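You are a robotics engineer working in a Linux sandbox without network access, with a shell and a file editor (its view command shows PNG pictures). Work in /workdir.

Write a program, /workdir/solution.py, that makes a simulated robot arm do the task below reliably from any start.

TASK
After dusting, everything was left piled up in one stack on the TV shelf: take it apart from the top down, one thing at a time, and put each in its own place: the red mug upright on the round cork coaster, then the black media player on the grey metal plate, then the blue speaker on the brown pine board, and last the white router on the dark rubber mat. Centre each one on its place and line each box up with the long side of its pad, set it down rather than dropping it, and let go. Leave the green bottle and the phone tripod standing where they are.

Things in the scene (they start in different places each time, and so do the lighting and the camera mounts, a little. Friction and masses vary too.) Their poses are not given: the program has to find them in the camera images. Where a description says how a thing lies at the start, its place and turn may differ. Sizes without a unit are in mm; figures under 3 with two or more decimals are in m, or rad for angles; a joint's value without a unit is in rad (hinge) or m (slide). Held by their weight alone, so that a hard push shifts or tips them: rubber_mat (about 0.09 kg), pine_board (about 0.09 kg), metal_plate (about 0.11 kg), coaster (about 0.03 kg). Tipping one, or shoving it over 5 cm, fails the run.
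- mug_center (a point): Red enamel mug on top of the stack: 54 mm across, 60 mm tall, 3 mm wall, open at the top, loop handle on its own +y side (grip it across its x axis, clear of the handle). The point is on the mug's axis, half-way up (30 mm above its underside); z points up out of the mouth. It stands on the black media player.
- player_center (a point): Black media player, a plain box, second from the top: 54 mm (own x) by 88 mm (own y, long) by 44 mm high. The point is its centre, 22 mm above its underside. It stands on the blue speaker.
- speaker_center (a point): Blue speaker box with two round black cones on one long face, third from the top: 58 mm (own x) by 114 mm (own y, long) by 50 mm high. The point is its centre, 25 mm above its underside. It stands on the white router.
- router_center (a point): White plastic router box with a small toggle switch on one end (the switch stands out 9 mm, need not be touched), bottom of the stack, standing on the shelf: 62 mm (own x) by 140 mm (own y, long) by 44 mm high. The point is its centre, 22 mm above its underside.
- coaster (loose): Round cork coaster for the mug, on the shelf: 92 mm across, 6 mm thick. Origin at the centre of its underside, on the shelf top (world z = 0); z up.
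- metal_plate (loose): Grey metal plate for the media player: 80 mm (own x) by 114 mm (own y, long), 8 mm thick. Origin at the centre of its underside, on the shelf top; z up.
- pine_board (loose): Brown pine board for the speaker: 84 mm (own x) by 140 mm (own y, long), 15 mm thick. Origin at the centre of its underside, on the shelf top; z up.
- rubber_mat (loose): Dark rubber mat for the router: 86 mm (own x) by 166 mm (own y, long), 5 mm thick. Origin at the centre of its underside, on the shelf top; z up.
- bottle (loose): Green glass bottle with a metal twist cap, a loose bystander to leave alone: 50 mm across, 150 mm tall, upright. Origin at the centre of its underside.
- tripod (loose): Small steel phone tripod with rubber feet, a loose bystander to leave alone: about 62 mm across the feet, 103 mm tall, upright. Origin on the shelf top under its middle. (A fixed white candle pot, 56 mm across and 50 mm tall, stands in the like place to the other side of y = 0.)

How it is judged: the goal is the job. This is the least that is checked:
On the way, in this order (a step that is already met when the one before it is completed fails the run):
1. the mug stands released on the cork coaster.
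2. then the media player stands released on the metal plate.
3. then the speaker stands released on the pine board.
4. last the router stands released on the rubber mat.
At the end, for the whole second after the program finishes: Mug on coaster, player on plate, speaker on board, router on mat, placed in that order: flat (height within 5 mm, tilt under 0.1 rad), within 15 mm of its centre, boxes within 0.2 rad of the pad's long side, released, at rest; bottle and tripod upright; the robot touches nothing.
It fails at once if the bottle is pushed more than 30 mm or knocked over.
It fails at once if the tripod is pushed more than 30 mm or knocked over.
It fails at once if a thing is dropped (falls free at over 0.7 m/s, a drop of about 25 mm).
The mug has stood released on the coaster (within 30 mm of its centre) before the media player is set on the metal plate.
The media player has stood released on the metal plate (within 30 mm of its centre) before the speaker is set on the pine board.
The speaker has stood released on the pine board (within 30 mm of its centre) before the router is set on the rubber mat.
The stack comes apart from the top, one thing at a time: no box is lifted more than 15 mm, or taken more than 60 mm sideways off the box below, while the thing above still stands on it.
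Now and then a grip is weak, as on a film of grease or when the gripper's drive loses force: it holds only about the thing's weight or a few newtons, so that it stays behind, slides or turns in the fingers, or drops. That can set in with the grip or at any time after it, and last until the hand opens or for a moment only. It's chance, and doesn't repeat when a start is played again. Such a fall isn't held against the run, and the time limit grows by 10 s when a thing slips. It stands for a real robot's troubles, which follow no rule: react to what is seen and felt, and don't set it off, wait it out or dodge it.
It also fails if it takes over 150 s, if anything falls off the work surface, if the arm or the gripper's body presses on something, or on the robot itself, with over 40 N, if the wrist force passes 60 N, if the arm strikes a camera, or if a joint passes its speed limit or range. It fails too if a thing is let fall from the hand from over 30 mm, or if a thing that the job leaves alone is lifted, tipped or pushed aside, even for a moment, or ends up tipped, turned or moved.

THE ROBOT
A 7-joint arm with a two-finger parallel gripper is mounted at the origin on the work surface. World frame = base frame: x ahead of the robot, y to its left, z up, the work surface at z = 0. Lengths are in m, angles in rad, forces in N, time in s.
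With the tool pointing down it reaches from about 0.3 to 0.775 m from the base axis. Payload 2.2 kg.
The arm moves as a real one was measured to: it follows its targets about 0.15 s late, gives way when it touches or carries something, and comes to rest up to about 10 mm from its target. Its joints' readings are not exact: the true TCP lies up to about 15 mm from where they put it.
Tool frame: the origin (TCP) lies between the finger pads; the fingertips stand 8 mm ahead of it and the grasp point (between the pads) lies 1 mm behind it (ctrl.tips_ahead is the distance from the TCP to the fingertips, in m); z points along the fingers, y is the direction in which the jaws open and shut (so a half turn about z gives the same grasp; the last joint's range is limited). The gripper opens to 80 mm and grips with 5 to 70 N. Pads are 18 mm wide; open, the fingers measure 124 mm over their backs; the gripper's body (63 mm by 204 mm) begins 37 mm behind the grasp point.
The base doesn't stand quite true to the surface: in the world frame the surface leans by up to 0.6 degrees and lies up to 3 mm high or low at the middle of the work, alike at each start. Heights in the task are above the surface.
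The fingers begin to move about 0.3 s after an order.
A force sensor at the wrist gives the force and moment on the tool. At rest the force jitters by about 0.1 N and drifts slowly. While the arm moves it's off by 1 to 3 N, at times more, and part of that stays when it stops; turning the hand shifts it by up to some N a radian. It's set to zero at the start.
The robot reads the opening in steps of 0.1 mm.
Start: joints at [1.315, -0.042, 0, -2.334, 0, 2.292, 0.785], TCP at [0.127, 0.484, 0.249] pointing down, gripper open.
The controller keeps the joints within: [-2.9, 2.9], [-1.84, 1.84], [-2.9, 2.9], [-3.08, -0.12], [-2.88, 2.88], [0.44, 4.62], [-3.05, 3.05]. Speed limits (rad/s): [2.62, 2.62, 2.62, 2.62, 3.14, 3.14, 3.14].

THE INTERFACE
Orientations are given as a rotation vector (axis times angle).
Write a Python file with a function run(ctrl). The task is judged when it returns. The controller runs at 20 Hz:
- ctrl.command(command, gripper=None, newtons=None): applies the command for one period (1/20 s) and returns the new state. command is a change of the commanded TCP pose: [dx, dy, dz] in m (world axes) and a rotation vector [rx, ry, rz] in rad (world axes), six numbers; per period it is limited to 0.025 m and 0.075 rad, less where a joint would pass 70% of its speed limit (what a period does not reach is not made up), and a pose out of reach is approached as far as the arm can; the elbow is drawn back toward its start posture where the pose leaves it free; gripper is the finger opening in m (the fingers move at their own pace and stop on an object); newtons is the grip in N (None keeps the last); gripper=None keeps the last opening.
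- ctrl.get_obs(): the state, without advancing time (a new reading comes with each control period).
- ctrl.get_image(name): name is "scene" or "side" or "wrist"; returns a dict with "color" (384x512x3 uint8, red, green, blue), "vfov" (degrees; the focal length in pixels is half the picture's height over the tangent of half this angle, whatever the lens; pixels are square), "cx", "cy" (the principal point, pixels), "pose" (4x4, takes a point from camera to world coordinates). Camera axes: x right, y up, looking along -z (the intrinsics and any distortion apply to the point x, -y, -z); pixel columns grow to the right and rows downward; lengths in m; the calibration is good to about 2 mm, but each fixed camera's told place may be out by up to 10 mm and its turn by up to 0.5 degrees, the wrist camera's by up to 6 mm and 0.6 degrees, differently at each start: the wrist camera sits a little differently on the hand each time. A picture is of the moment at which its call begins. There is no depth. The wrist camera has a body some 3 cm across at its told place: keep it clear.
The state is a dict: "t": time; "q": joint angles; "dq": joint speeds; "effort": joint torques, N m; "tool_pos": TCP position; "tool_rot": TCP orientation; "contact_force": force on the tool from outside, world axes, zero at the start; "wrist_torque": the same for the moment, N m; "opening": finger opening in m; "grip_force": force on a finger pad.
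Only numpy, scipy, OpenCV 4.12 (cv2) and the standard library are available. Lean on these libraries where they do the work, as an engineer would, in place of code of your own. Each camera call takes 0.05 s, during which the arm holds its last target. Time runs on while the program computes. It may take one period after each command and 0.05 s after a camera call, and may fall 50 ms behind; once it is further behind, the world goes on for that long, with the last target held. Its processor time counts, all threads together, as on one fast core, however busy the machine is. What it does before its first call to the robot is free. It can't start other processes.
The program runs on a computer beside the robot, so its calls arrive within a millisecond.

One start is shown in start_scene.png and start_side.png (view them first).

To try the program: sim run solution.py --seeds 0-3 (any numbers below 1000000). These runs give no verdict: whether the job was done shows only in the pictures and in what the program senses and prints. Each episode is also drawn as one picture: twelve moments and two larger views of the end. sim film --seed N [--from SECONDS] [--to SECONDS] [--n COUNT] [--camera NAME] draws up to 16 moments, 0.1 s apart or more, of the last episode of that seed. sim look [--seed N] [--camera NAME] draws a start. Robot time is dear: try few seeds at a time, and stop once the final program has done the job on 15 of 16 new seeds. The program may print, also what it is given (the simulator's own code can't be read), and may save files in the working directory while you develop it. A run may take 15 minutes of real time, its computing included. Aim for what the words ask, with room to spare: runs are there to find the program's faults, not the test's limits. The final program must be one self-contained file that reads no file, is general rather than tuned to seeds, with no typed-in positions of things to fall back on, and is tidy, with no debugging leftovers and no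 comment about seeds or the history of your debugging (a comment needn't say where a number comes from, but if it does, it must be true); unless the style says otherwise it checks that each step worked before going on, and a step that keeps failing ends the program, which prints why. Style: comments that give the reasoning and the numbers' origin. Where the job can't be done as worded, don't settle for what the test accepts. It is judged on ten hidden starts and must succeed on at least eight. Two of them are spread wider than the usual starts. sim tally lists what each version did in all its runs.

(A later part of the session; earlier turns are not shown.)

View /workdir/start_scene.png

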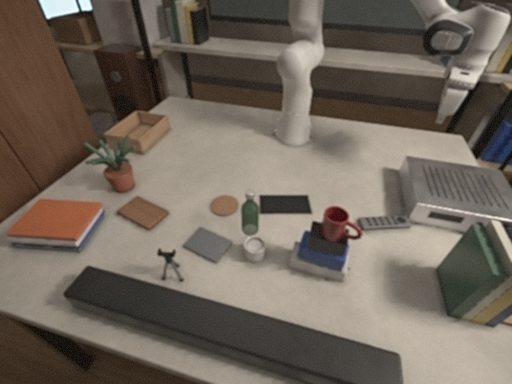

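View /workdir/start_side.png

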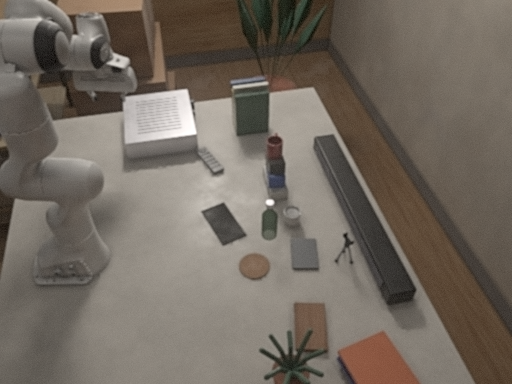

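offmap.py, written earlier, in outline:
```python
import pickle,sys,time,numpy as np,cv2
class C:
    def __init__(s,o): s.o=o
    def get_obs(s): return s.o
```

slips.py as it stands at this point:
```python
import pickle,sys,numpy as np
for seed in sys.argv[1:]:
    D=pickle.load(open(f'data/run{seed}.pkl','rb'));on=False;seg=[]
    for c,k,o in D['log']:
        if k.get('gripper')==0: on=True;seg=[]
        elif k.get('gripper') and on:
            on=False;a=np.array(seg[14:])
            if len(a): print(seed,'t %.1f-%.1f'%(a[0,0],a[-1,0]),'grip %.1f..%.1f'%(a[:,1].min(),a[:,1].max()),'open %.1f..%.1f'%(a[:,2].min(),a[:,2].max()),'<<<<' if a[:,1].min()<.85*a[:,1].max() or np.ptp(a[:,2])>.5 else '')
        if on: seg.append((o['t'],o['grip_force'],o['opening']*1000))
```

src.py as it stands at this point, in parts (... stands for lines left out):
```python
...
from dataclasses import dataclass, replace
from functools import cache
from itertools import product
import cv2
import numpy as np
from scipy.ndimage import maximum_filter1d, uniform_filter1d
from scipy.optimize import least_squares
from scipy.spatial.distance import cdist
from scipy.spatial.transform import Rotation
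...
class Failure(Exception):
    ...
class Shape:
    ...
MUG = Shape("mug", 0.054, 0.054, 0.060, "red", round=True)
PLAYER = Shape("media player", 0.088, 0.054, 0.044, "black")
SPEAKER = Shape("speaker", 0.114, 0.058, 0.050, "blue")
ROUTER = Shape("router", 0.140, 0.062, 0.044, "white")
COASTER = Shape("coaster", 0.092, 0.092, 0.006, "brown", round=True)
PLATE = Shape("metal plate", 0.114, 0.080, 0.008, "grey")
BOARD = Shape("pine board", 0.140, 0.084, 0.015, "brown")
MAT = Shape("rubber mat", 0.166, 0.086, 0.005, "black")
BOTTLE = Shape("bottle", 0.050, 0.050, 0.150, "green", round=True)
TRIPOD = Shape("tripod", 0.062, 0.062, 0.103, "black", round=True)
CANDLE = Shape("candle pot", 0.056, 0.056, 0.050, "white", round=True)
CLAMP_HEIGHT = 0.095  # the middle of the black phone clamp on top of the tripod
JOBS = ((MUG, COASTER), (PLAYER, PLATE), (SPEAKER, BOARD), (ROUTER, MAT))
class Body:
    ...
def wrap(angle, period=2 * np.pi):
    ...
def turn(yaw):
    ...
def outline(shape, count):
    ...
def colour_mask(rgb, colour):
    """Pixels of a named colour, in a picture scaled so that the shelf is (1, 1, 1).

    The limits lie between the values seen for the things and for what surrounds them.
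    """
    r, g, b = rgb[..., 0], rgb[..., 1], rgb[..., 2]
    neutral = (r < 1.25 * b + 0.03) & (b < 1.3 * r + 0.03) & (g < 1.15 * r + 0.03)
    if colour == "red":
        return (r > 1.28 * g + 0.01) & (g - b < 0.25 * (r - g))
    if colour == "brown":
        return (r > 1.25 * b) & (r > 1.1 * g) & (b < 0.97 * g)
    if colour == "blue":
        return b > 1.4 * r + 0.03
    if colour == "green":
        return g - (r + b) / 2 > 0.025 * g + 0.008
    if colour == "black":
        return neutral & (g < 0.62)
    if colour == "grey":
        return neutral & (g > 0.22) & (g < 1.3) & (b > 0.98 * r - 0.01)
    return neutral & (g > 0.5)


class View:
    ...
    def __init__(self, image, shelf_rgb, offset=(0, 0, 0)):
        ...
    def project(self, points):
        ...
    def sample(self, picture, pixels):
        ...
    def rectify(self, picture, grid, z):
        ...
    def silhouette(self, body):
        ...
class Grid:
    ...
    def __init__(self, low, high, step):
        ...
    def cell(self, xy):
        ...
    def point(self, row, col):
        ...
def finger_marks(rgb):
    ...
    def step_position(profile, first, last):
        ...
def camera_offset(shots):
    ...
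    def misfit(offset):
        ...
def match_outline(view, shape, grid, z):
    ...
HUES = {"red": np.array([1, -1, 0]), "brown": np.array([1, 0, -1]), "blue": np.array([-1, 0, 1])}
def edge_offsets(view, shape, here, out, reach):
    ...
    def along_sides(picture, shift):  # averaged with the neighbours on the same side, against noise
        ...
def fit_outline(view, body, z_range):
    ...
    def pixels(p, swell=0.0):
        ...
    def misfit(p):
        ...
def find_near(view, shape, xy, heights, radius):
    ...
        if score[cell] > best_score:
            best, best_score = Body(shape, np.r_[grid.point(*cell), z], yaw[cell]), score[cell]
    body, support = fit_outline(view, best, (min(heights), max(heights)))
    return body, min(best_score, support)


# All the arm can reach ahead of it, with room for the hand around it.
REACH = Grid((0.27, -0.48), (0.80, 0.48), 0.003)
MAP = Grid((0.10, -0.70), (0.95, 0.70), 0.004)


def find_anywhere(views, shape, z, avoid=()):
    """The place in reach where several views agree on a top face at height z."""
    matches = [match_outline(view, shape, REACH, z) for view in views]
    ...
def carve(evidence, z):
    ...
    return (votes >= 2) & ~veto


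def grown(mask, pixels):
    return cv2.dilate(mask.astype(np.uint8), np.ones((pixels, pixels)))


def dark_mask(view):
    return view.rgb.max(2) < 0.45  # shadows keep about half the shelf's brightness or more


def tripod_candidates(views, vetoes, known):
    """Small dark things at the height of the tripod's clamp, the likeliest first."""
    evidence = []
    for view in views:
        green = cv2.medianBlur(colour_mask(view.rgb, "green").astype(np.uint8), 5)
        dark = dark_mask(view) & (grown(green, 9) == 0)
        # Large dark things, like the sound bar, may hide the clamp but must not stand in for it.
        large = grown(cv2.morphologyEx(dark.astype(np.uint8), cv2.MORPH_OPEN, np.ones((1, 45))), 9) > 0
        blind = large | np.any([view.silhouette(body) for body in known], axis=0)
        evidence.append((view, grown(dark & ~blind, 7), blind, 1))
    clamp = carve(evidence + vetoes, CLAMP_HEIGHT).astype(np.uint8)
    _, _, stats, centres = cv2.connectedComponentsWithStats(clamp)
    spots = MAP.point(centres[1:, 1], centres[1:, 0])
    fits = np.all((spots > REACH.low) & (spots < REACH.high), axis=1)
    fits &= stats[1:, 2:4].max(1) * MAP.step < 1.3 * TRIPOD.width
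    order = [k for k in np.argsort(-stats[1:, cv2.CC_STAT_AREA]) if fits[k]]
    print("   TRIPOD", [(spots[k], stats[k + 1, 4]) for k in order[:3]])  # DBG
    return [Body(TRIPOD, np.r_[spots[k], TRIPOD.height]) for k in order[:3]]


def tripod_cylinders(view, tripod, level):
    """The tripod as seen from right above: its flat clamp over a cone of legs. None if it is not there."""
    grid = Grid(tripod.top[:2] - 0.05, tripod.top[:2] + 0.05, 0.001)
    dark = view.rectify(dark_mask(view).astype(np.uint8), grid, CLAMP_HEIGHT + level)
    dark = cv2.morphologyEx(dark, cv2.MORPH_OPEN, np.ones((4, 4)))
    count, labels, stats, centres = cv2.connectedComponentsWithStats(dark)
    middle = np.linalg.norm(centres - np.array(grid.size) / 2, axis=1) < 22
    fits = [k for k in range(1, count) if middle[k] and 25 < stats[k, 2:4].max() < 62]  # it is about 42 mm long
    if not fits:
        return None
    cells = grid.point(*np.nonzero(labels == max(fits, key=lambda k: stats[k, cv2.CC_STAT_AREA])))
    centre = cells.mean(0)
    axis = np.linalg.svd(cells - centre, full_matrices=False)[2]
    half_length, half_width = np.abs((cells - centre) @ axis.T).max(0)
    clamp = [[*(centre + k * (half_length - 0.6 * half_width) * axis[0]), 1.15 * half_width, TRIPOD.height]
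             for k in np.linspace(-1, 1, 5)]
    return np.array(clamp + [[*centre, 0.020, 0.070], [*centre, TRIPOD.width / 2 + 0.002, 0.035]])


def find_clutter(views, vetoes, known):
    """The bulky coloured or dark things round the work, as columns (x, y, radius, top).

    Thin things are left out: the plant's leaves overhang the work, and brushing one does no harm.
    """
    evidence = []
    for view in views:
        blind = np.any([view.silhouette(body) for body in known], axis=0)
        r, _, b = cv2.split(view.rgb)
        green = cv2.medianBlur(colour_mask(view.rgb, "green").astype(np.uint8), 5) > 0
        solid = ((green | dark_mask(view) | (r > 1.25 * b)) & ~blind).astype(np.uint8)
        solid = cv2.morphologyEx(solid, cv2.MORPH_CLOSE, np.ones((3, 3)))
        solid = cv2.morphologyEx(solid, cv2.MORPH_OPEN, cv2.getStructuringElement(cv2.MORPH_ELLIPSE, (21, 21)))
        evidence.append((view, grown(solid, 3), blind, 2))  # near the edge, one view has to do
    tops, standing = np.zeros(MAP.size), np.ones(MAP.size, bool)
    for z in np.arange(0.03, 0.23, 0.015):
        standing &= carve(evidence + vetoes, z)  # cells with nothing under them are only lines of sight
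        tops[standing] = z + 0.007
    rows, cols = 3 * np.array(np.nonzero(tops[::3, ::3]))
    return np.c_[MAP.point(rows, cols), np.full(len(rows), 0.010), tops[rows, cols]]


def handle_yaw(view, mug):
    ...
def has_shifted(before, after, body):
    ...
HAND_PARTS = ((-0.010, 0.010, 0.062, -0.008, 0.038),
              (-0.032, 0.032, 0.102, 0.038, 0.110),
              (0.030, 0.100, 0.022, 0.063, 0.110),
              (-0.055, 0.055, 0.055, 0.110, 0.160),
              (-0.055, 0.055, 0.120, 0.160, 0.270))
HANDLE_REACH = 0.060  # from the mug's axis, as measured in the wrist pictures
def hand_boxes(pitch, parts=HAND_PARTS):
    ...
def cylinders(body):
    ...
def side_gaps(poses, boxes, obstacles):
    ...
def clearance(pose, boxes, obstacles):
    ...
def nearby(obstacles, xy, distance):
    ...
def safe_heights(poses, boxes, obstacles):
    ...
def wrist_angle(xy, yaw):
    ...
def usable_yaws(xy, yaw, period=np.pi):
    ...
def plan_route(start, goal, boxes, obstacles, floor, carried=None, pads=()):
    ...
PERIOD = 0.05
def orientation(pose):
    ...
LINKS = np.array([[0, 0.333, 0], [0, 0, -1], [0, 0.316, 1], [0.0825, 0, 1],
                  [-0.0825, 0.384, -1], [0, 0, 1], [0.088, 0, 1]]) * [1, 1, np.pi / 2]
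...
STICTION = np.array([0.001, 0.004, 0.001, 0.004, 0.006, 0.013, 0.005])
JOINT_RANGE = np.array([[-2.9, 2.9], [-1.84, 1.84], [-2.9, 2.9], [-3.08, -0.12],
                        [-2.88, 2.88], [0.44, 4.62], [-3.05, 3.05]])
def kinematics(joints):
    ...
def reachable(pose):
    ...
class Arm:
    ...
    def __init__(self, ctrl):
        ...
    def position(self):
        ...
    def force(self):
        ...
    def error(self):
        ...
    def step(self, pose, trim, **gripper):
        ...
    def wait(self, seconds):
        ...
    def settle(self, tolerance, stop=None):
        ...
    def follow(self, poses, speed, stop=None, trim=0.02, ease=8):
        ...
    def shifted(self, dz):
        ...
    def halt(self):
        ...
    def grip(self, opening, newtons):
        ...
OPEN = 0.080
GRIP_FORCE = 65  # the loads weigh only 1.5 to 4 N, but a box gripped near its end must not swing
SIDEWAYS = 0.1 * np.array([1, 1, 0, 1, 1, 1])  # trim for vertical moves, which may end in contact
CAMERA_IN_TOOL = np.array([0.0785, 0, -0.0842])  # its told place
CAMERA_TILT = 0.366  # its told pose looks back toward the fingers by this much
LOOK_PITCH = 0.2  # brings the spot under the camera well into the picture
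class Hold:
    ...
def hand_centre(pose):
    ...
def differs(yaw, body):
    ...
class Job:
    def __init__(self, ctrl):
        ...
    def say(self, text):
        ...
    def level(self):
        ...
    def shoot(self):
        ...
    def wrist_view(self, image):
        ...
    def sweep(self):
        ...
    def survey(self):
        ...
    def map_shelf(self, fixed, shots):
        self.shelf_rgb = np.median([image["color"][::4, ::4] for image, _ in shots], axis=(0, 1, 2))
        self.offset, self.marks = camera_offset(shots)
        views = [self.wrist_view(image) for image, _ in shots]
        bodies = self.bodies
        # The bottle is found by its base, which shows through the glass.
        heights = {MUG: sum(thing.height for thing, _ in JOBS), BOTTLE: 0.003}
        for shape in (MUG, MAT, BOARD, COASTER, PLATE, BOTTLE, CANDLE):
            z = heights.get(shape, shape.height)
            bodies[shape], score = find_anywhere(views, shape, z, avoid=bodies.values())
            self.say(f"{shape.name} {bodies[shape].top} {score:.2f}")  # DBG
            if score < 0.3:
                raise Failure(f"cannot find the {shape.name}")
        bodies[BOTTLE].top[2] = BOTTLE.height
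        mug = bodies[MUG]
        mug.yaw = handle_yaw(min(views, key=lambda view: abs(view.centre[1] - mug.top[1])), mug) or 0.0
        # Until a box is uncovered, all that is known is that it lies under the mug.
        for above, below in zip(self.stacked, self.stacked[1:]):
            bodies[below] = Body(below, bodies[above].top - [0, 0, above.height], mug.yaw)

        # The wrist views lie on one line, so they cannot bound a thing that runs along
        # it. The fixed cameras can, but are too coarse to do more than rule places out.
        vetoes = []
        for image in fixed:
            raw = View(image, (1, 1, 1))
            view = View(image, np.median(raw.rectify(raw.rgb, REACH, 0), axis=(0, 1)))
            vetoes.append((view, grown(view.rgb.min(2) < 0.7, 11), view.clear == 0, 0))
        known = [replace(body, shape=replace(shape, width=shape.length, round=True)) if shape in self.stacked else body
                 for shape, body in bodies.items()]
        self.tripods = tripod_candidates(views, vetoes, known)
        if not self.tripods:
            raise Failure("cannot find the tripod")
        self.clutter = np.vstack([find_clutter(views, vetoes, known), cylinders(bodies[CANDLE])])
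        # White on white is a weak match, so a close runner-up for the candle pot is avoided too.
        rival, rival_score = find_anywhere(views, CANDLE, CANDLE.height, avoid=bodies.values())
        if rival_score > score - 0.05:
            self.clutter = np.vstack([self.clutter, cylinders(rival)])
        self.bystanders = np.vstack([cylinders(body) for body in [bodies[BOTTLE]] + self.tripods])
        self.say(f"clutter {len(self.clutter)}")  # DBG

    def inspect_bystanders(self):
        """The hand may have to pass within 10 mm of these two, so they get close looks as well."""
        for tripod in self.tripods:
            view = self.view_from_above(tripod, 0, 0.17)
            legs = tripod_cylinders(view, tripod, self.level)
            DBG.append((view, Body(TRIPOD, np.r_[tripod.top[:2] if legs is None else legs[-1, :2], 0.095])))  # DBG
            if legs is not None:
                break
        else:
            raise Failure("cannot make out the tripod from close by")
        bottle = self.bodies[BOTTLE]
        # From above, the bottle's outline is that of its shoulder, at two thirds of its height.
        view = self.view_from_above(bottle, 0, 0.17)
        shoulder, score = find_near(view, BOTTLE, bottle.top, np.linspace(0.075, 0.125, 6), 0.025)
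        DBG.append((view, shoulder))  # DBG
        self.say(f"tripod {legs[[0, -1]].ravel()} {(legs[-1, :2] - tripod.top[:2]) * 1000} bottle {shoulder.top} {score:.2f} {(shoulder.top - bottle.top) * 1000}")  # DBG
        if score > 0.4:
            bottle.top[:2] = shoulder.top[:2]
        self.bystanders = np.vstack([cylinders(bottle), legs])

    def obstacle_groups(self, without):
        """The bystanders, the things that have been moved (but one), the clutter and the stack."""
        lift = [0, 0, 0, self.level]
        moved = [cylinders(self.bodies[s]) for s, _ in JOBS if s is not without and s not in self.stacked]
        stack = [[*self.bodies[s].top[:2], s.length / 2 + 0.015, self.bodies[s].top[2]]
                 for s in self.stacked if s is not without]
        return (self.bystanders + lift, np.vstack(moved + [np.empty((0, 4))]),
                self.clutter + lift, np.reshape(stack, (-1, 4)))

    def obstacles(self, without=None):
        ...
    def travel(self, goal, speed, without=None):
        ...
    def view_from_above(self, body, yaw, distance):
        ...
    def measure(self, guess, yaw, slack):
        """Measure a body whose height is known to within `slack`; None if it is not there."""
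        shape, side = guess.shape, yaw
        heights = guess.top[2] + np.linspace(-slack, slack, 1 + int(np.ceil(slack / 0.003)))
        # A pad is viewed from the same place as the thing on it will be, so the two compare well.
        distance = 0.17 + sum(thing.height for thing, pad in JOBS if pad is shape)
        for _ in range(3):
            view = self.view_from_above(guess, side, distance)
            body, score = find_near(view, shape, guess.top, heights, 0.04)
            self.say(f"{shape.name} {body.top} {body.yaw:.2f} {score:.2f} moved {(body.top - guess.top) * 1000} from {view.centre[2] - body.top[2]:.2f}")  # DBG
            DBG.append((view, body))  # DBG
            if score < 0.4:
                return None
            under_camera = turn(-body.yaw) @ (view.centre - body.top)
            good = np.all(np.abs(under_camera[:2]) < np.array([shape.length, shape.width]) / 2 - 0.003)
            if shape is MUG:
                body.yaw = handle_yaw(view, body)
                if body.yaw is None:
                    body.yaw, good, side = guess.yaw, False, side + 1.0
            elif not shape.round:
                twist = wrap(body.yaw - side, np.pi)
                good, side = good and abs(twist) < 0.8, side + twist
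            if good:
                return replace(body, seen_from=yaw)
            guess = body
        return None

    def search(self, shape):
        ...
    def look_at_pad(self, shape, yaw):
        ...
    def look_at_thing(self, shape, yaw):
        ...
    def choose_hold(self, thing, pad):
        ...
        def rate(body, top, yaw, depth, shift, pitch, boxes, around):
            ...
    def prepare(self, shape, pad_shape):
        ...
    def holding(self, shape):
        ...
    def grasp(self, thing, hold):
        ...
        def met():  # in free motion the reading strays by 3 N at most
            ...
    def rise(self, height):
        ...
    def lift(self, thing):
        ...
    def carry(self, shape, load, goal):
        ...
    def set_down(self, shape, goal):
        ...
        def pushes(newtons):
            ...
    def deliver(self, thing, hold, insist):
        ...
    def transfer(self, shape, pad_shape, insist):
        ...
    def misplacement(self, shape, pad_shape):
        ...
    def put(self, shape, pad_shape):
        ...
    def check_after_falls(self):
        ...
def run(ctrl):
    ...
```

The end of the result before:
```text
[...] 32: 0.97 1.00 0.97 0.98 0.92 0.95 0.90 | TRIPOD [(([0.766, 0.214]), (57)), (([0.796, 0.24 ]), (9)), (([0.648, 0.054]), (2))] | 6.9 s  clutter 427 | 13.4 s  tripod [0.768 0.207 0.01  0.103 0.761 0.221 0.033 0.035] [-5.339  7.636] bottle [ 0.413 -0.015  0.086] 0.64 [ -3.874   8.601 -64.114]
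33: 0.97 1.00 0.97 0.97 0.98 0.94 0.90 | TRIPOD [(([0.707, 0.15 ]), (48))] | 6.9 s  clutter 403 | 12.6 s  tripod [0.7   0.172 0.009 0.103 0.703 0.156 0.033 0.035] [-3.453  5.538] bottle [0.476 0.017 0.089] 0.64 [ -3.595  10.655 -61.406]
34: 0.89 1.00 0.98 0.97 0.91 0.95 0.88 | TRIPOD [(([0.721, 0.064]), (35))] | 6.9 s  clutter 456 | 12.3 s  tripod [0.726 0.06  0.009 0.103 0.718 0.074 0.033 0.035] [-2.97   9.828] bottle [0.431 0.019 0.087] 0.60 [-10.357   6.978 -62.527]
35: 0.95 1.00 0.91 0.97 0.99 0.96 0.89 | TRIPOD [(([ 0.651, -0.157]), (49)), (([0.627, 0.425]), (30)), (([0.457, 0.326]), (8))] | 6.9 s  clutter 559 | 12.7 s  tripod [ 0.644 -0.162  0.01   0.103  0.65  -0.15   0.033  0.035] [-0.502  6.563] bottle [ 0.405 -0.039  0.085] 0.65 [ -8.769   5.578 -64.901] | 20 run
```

```bash
cd /workdir; python3 - <<'E'
import pickle,cv2,numpy as np
T=[]
for seed in range(16,36):
    D=pickle.load(open(f'data/run{seed}.pkl','rb'))
    for I,P,n,*_ in D['fits'][-2:]:
        I=I[...,::-1].copy()
        for p in P: cv2.circle(I,tuple(np.round(p).astype(int)),1,(0,255,255),-1)
        I=I[30:222,160:352].copy();cv2.putText(I,str(seed),(3,14),0,.5,(0,255,0));T.append(I)
cv2.imwrite('m3.png',np.vstack([np.hstack(T[i:i+8]) for i in range(0,40,8)]))
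D=pickle.load(open('data/run25.pkl','rb'));I=[i[1]['color'][...,::-1] for i in D['img']]
cv2.imwrite('m2.png',np.vstack([np.hstack(I[:3]),np.hstack(I[3:6]),np.hstack(I[6:9])]))
E
```

View /workdir/m3.png

View /workdir/m2.png

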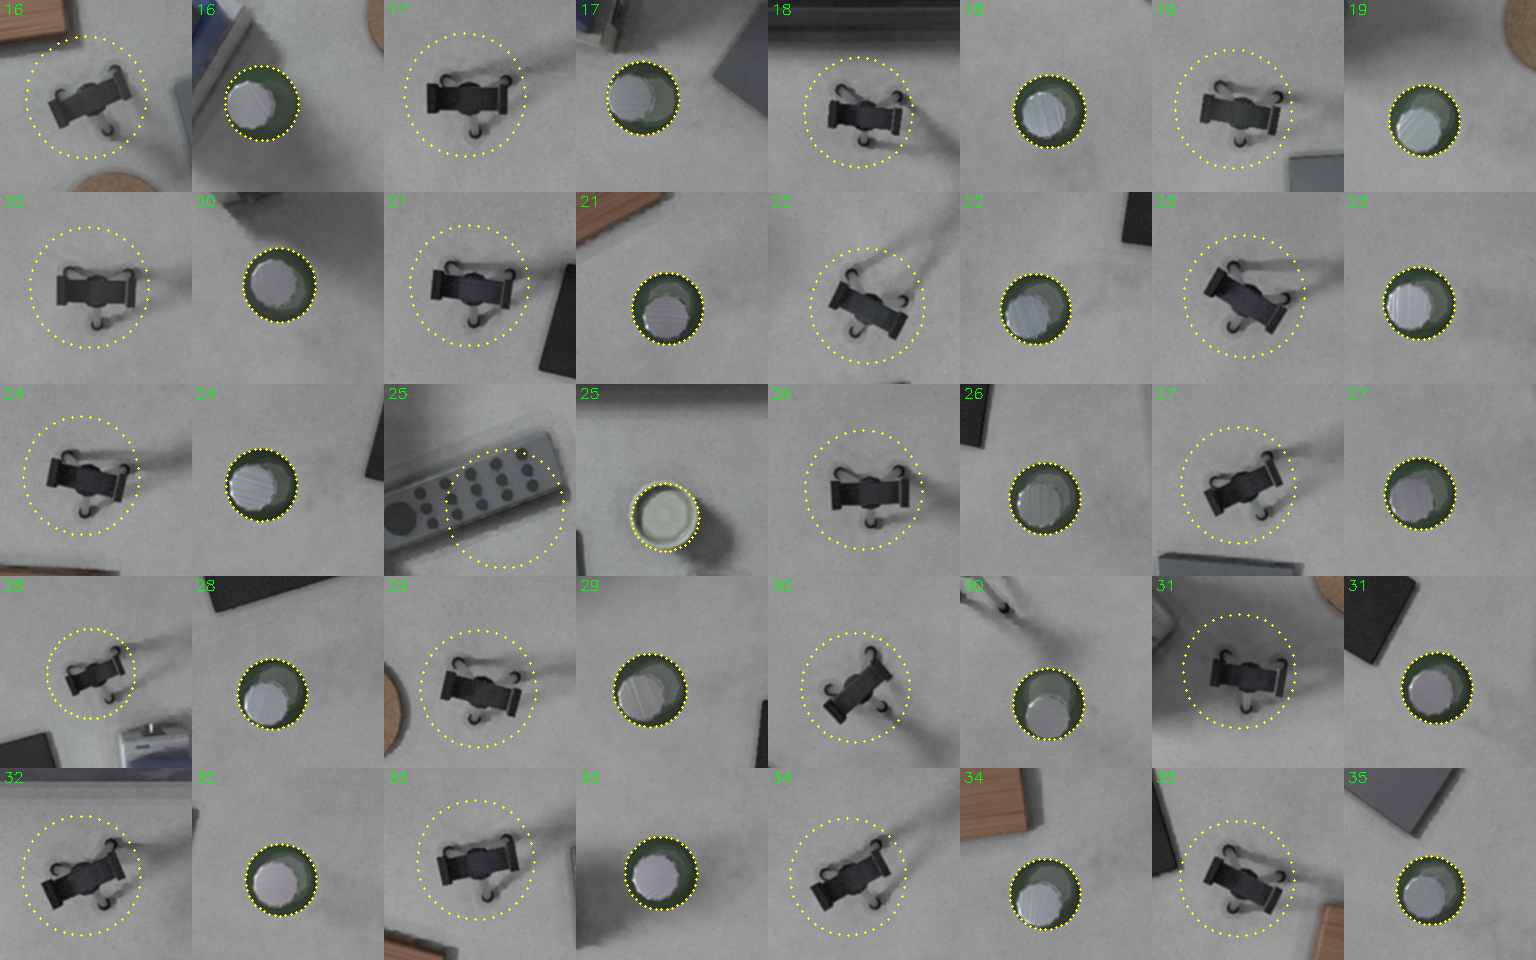

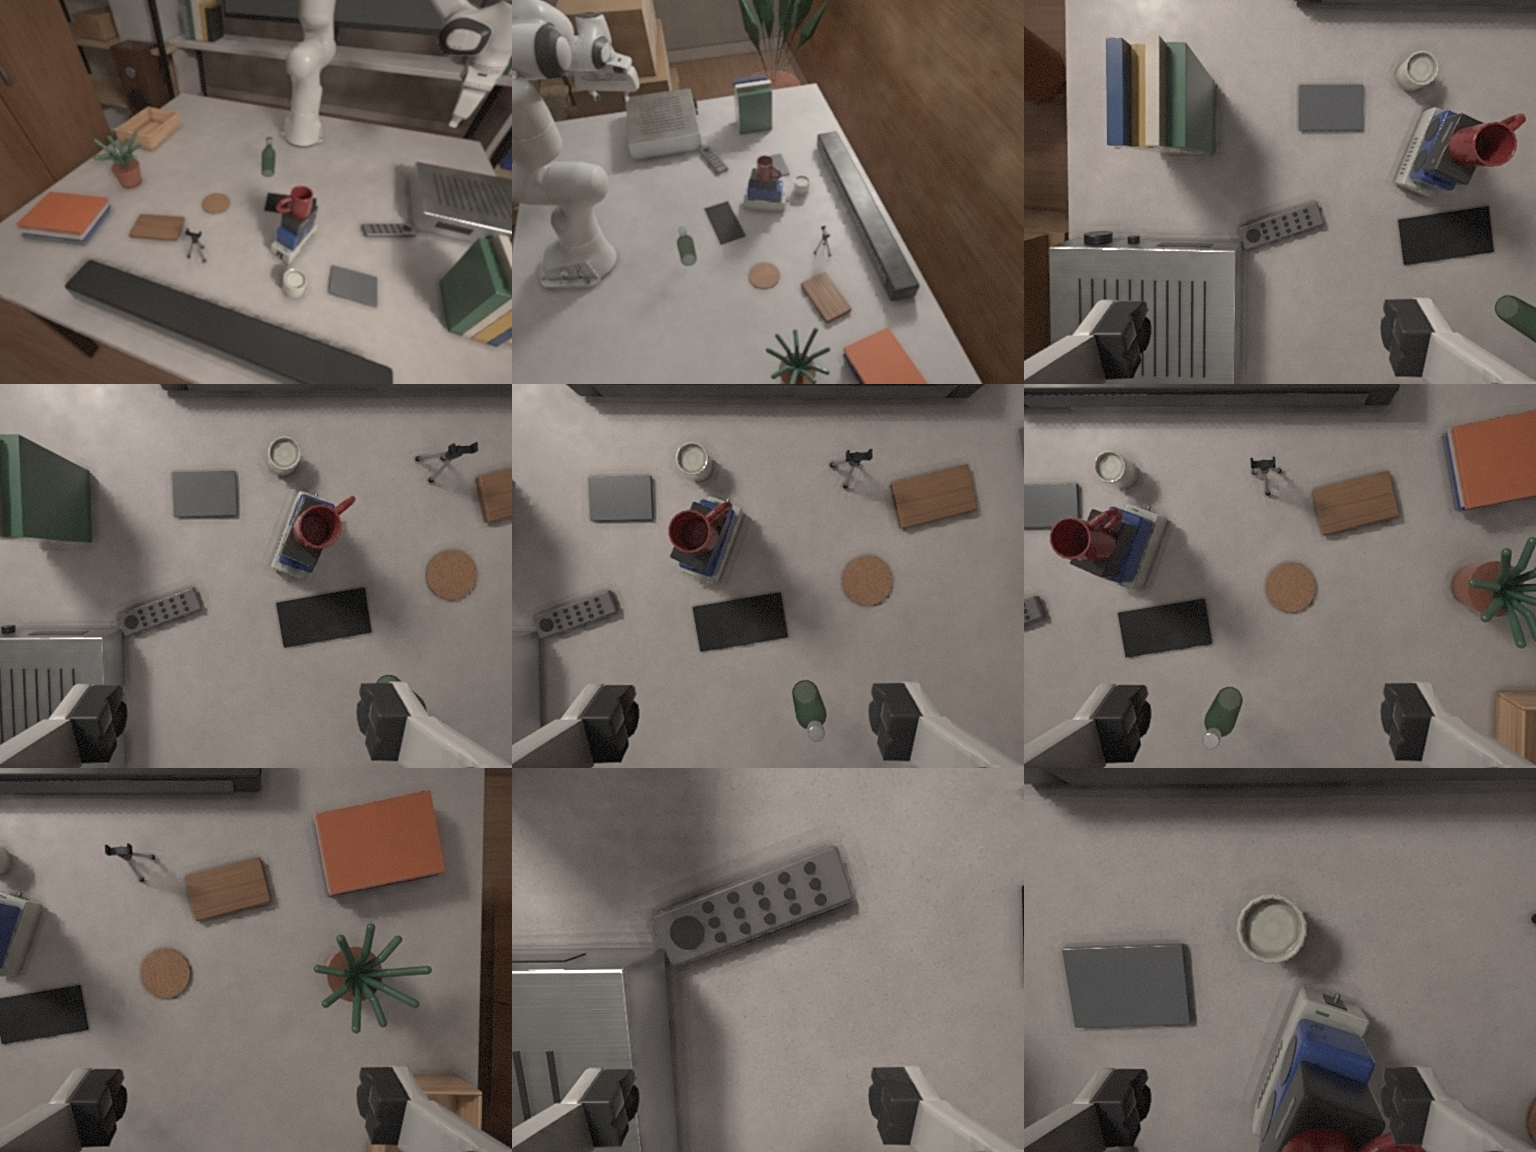

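```bash
cd /workdir; python3 - <<'E'
s=open('src.py').read()
def rep(a,b):
    global s
    assert s.count(a)==1,a
    s=s.replace(a,b)
def between(a,b,new):
    global s
    i=s.index(a);j=s.index(b,i) if b else len(s);s=s[:i]+new+s[j:]
rep("return g - (r + b) / 2 > 0.025 * g + 0.008","return (g - (r + b) / 2 > 0.025 * g + 0.008) & (g < 0.8)")
rep("REACH = Grid((0.27, -0.48), (0.80, 0.48), 0.003)","REACH = Grid((0.22, -0.48), (0.82, 0.48), 0.003)")
between("def dark_mask","    clamp = carve(",'''def green_patches(view):
    """Green areas, without the specks of colour noise that black things have."""
    green = colour_mask(cv2.blur(view.rgb, (5, 5)), "green").astype(np.uint8)
    return cv2.morphologyEx(green, cv2.MORPH_OPEN, np.ones((5, 5))) > 0


def tripod_candidates(views, vetoes, known, candle):
    """Small dark things at the height of the tripod's clamp, the likeliest first."""
    evidence = []
    for view in views:
        # Against its own surroundings, so that shadows and large dark things do not count.
        grey = np.clip(view.rgb[..., 1] * 150, 0, 255).astype(np.uint8)
        dark = (grey < 0.6 * cv2.medianBlur(grey, 41)) & (grown(green_patches(view), 9) == 0)
        blind = np.any([view.silhouette(body) for body in known], axis=0)
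        evidence.append((view, grown(dark & ~blind, 7), blind, 1))
''')
between("    order = [k for k in np.argsort(","    print(\"   TRIPOD\"",'''    # The task puts the tripod roughly opposite the candle pot, across y = 0.
    stray = np.linalg.norm(spots - candle.top[:2] * [1, -1], axis=1)
    order = [k for k in np.argsort(-stats[1:, cv2.CC_STAT_AREA] * np.exp(-stray / 0.25)) if fits[k]]
''')
between("    dark = view.rectify(dark_mask(view)","    clamp = [[",'''    grey = view.rectify(view.rgb[..., 1], grid, CLAMP_HEIGHT + level)
    for limit in (0.55, 0.7, 0.42):  # the clamp has about 0.4 of the shelf's brightness, more if it gleams
        dark = cv2.morphologyEx((grey < limit * np.median(grey)).astype(np.uint8), cv2.MORPH_OPEN, np.ones((6, 6)))
        count, labels, stats, centres = cv2.connectedComponentsWithStats(dark)
        middle = [k for k in range(1, count) if np.linalg.norm(centres[k] - np.array(grid.size) / 2) < 25]
        if not middle:
            continue
        cells = grid.point(*np.nonzero(labels == max(middle, key=lambda k: stats[k, cv2.CC_STAT_AREA])))
        centre = cells.mean(0)
        axis = np.linalg.svd(cells - centre, full_matrices=False)[2]
        half_length, half_width = np.abs((cells - centre) @ axis.T).max(0)
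        if 0.017 < half_length < 0.027 and 0.006 < half_width < 0.014:  # it measures about 41 by 17 mm
            break
    else:
        return None
''')
rep('''        green = cv2.medianBlur(colour_mask(view.rgb, "green").astype(np.uint8), 5) > 0
        solid = ((green | dark_mask(view) | (r > 1.25 * b))''','''        dark = view.rgb.max(2) < 0.42  # shadows keep about half the shelf's brightness or more
        solid = ((green_patches(view) | dark | (r > 1.25 * b))''')
rep("tripod_candidates(views, vetoes, known)\n        if","tripod_candidates(views, vetoes, known, bodies[CANDLE])\n        if")
between("        if score > 0.4:\n            bottle.top","    def obstacle_groups",'''        if score < 0.4:
            raise Failure("cannot make out the bottle from close by")
        # Its neck is about 30 mm across, and starts below 125 mm.
        self.bystanders = np.vstack([[*shoulder.top[:2], BOTTLE.width / 2, 0.125],
                                     [*shoulder.top[:2], 0.016, BOTTLE.height], legs])

''')
open('src.py','w').write(s)
E
cat > offs.py <<'E'
import sys
from offmap import *
for seed in sys.argv[1:]:
    print(seed,end='');D,j,V=load(seed)
    F=[f for f in D['fits'] if f[2] in('tripod','bottle')]
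    if not F: continue
    vt,vb=[min(V,key=lambda v:np.linalg.norm(v.centre-f[5])) for f in F[-2:]]
    L=tripod_cylinders(vt,Body(TRIPOD,F[-2][3]),0);b,sc=find_near(vb,BOTTLE,F[-1][3],np.linspace(.075,.125,6),.025)
    print('      close',None if L is None else (L[-1,:2],np.linalg.norm(L[0,:2]-L[4,:2]).round(3),L[0,2].round(4)),'bottle',j.bodies[BOTTLE].top[:2],b.top,round(sc,2),'candle',j.bodies[CANDLE].top[:2])
E
python3 offs.py 3 5 $(seq 7 35) | sed 's/array//g;s/np.int32//g;s/np.float64//g' | paste - - | tr -s ' ' | cut -c1-250
```

```text
3 TRIPOD [(([ 0.629, -0.176]), (33)), (([ 0.485, -0.44 ]), (4)), (([ 0.624, -0.476]), (3))]	 close (([ 0.631, -0.171]), (0.032), (0.0097)) bottle [ 0.427 -0.042] [ 0.426 -0.03 0.086] 0.66 candle [0.661 0.153]
5 TRIPOD [(([0.634, 0.15 ]), (67)), (([0.446, 0.342]), (4)), (([0.438, 0.356]), (2))]	 close (([0.631, 0.156]), (0.027), (0.0094)) bottle [ 0.388 -0.042] [ 0.384 -0.037 0.086] 0.7 candle [ 0.754 -0.234]
7 TRIPOD [(([ 0.699, -0.193]), (20)), (([ 0.816, -0.346]), (2))]	 close (([ 0.701, -0.185]), (0.032), (0.01)) bottle [ 0.451 -0.018] [ 0.453 -0.001 0.087] 0.65 candle [0.685 0.135]
8 TRIPOD [(([ 0.64, -0.17]), (43))]	 close (([ 0.642, -0.16 ]), (0.031), (0.0098)) bottle [ 0.463 -0.024] [ 0.462 -0.01 0.087] 0.59 candle [0.721 0.165]
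9 TRIPOD [(([ 0.679, -0.153]), (25)), (([0.344, 0.182]), (6)), (([0.342, 0.194]), (4))]	 close (([ 0.68 , -0.153]), (0.032), (0.0093)) bottle [0.451 0.006] [0.44 0.009 0.089] 0.54 candle [0.691 0.138]
10 TRIPOD [(([ 0.598, -0.157]), (20))]	 close (([ 0.602, -0.155]), (0.031), (0.0099)) bottle [ 0.436 -0.03 ] [ 0.434 -0.019 0.087] 0.65 candle [0.682 0.189]
11 TRIPOD [(([0.682, 0.086]), (51))]	 close (([0.68 , 0.094]), (0.032), (0.0102)) bottle [ 0.439 -0.051] [ 0.438 -0.034 0.086] 0.67 candle [ 0.688 -0.207]
12 TRIPOD [(([0.636, 0.17 ]), (43)), (([0.617, 0.027]), (3)), (([ 0.812, -0.34 ]), (1))]	 close (([0.638, 0.17 ]), (0.03), (0.0095)) bottle [ 0.439 -0.033] [ 0.436 -0.024 0.086] 0.71 candle [ 0.697 -0.165]
13 TRIPOD [(([ 0.692, -0.145]), (32)), (([ 0.816, -0.344]), (1))]	 close (([ 0.69 , -0.142]), (0.031), (0.0092)) bottle [ 0.451 -0.027] [ 0.44 -0.021 0.088] 0.63 candle [0.628 0.12 ]
14 TRIPOD [(([0.627, 0.139]), (57)), (([0.348, 0.472]), (5))]	 close (([0.623, 0.143]), (0.032), (0.0097)) bottle [ 0.502 -0.069] [ 0.506 -0.057 0.089] 0.58 candle [ 0.697 -0.135]
15 TRIPOD [(([ 0.671, -0.011]), (18)), (([ 0.677, -0.041]), (9)), (([0.362, 0.472]), (2))]	 close None bottle [ 0.472 -0.057] [ 0.474 -0.049 0.089] 0.6 candle [0.586 0.261]
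16 TRIPOD [(([ 0.638, -0.141]), (38)), (([0.552, 0.02 ]), (1)), (([0.354, 0.468]), (6))]	 close (([ 0.638, -0.127]), (0.031), (0.0098)) bottle [ 0.451 -0.027] [ 0.455 -0.011 0.089] 0.61 candle [0.682 0.12 ]
17 TRIPOD [(([ 0.664, -0.167]), (45))]	 close (([ 0.665, -0.159]), (0.031), (0.0092)) bottle [0.418 0.012] [0.413 0.024 0.087] 0.63 candle [0.64 0.126]
18 TRIPOD [(([0.764, 0.201]), (32)), (([0.688, 0.116]), (5)), (([0.346, 0.472]), (6))]	 close (([0.763, 0.203]), (0.033), (0.01)) bottle [ 0.325 -0.144] [ 0.319 -0.14 0.084] 0.69 candle [ 0.61 -0.105]
19 TRIPOD [(([ 0.585, -0.289]), (60))]	 close (([ 0.585, -0.28 ]), (0.027), (0.0092)) bottle [0.457 0.018] [0.446 0.021 0.088] 0.63 candle [0.661 0.099]
20 TRIPOD [(([0.661, 0.143]), (47))]	 close (([0.662, 0.148]), (0.032), (0.0093)) bottle [ 0.373 -0.087] [ 0.371 -0.079 0.084] 0.67 candle [ 0.637 -0.192]
21 TRIPOD [(([0.71 , 0.182]), (48)), (([0.693, 0.129]), (11)), (([0.617, 0.047]), (3))]	 close (([0.71 , 0.189]), (0.032), (0.0098)) bottle [0.412 0.012] [0.405 0.025 0.086] 0.66 candle [ 0.694 -0.12 ]
22 TRIPOD [(([ 0.676, -0.125]), (25)), (([0.515, 0.181]), (12))]	 close (([ 0.672, -0.128]), (0.031), (0.0094)) bottle [0.421 0.036] [0.41 0.041 0.086] 0.68 candle [0.664 0.126]
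23 TRIPOD [(([ 0.686, -0.179]), (34))]	 close (([ 0.689, -0.176]), (0.032), (0.0097)) bottle [0.421 0.021] [0.414 0.026 0.086] 0.65 candle [0.691 0.144]
24 TRIPOD [(([0.652, 0.125]), (44))]	 close (([0.649, 0.129]), (0.032), (0.0094)) bottle [0.487 0.03 ] [0.479 0.034 0.088] 0.67 candle [ 0.616 -0.018]
25 TRIPOD [(([ 0.698, -0.136]), (30)), (([0.36 , 0.472]), (5)), (([0.446, 0.344]), (2))]	 close None bottle [ 0.295 -0.075] [0.708 0.13 0.075] 0.23 candle [0.718 0.129]
26 TRIPOD [(([0.673, 0.143]), (53)), (([ 0.617, -0.469]), (3))]	 close (([0.674, 0.143]), (0.032), (0.009)) bottle [ 0.433 -0.033] [ 0.431 -0.023 0.086] 0.67 candle [ 0.634 -0.204]
27 TRIPOD [(([0.645, 0.093]), (36)), (([ 0.816, -0.36 ]), (1))]	 close (([0.642, 0.103]), (0.027), (0.0101)) bottle [ 0.496 -0.045] [ 0.492 -0.03 0.088] 0.66 candle [ 0.727 -0.138]
28 TRIPOD [(([ 0.675, -0.138]), (27)), (([ 0.612, -0.224]), (1))]	 close (([ 0.675, -0.134]), (0.03), (0.0101)) bottle [ 0.427 -0.012] [0.423 0.002 0.088] 0.61 candle [0.703 0.09 ]
29 TRIPOD [(([ 0.705, -0.135]), (28)), (([ 0.624, -0.468]), (1))]	 close (([ 0.704, -0.136]), (0.032), (0.0097)) bottle [ 0.454 -0.018] [ 0.453 -0.005 0.089] 0.58 candle [0.706 0.102]
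30 TRIPOD [(([0.674, 0.167]), (39)), (([ 0.593, -0.023]), (11)), (([0.452, 0.236]), (3))]	 close (([0.669, 0.171]), (0.032), (0.0099)) bottle [0.583 0.114] [0.571 0.114 0.091] 0.55 candle [ 0.661 -0.249]
31 TRIPOD [(([0.625, 0.117]), (55)), (([0.635, 0.327]), (4)), (([ 0.812, -0.36 ]), (1))]	 close (([0.623, 0.126]), (0.027), (0.0091)) bottle [ 0.397 -0.075] [ 0.395 -0.061 0.085] 0.68 candle [ 0.625 -0.126]
32 TRIPOD [(([0.765, 0.215]), (59)), (([0.645, 0.121]), (3)), (([0.649, 0.056]), (3))]	 close (([0.761, 0.222]), (0.033), (0.0098)) bottle [ 0.418 -0.024] [ 0.413 -0.015 0.086] 0.65 candle [ 0.658 -0.147]
33 TRIPOD [(([0.705, 0.152]), (55))]	 close (([0.703, 0.156]), (0.031), (0.0099)) bottle [0.478 0.006] [0.476 0.017 0.089] 0.64 candle [ 0.652 -0.114]
34 TRIPOD [(([0.72 , 0.066]), (41))]	 close (([0.718, 0.074]), (0.031), (0.0098)) bottle [0.439 0.012] [0.431 0.019 0.088] 0.59 candle [ 0.664 -0.216]
35 TRIPOD [(([ 0.651, -0.157]), (52))]	 close (([ 0.649, -0.153]), (0.031), (0.01)) bottle [ 0.406 -0.051] [ 0.405 -0.039 0.085] 0.65 candle [0.658 0.171]
```

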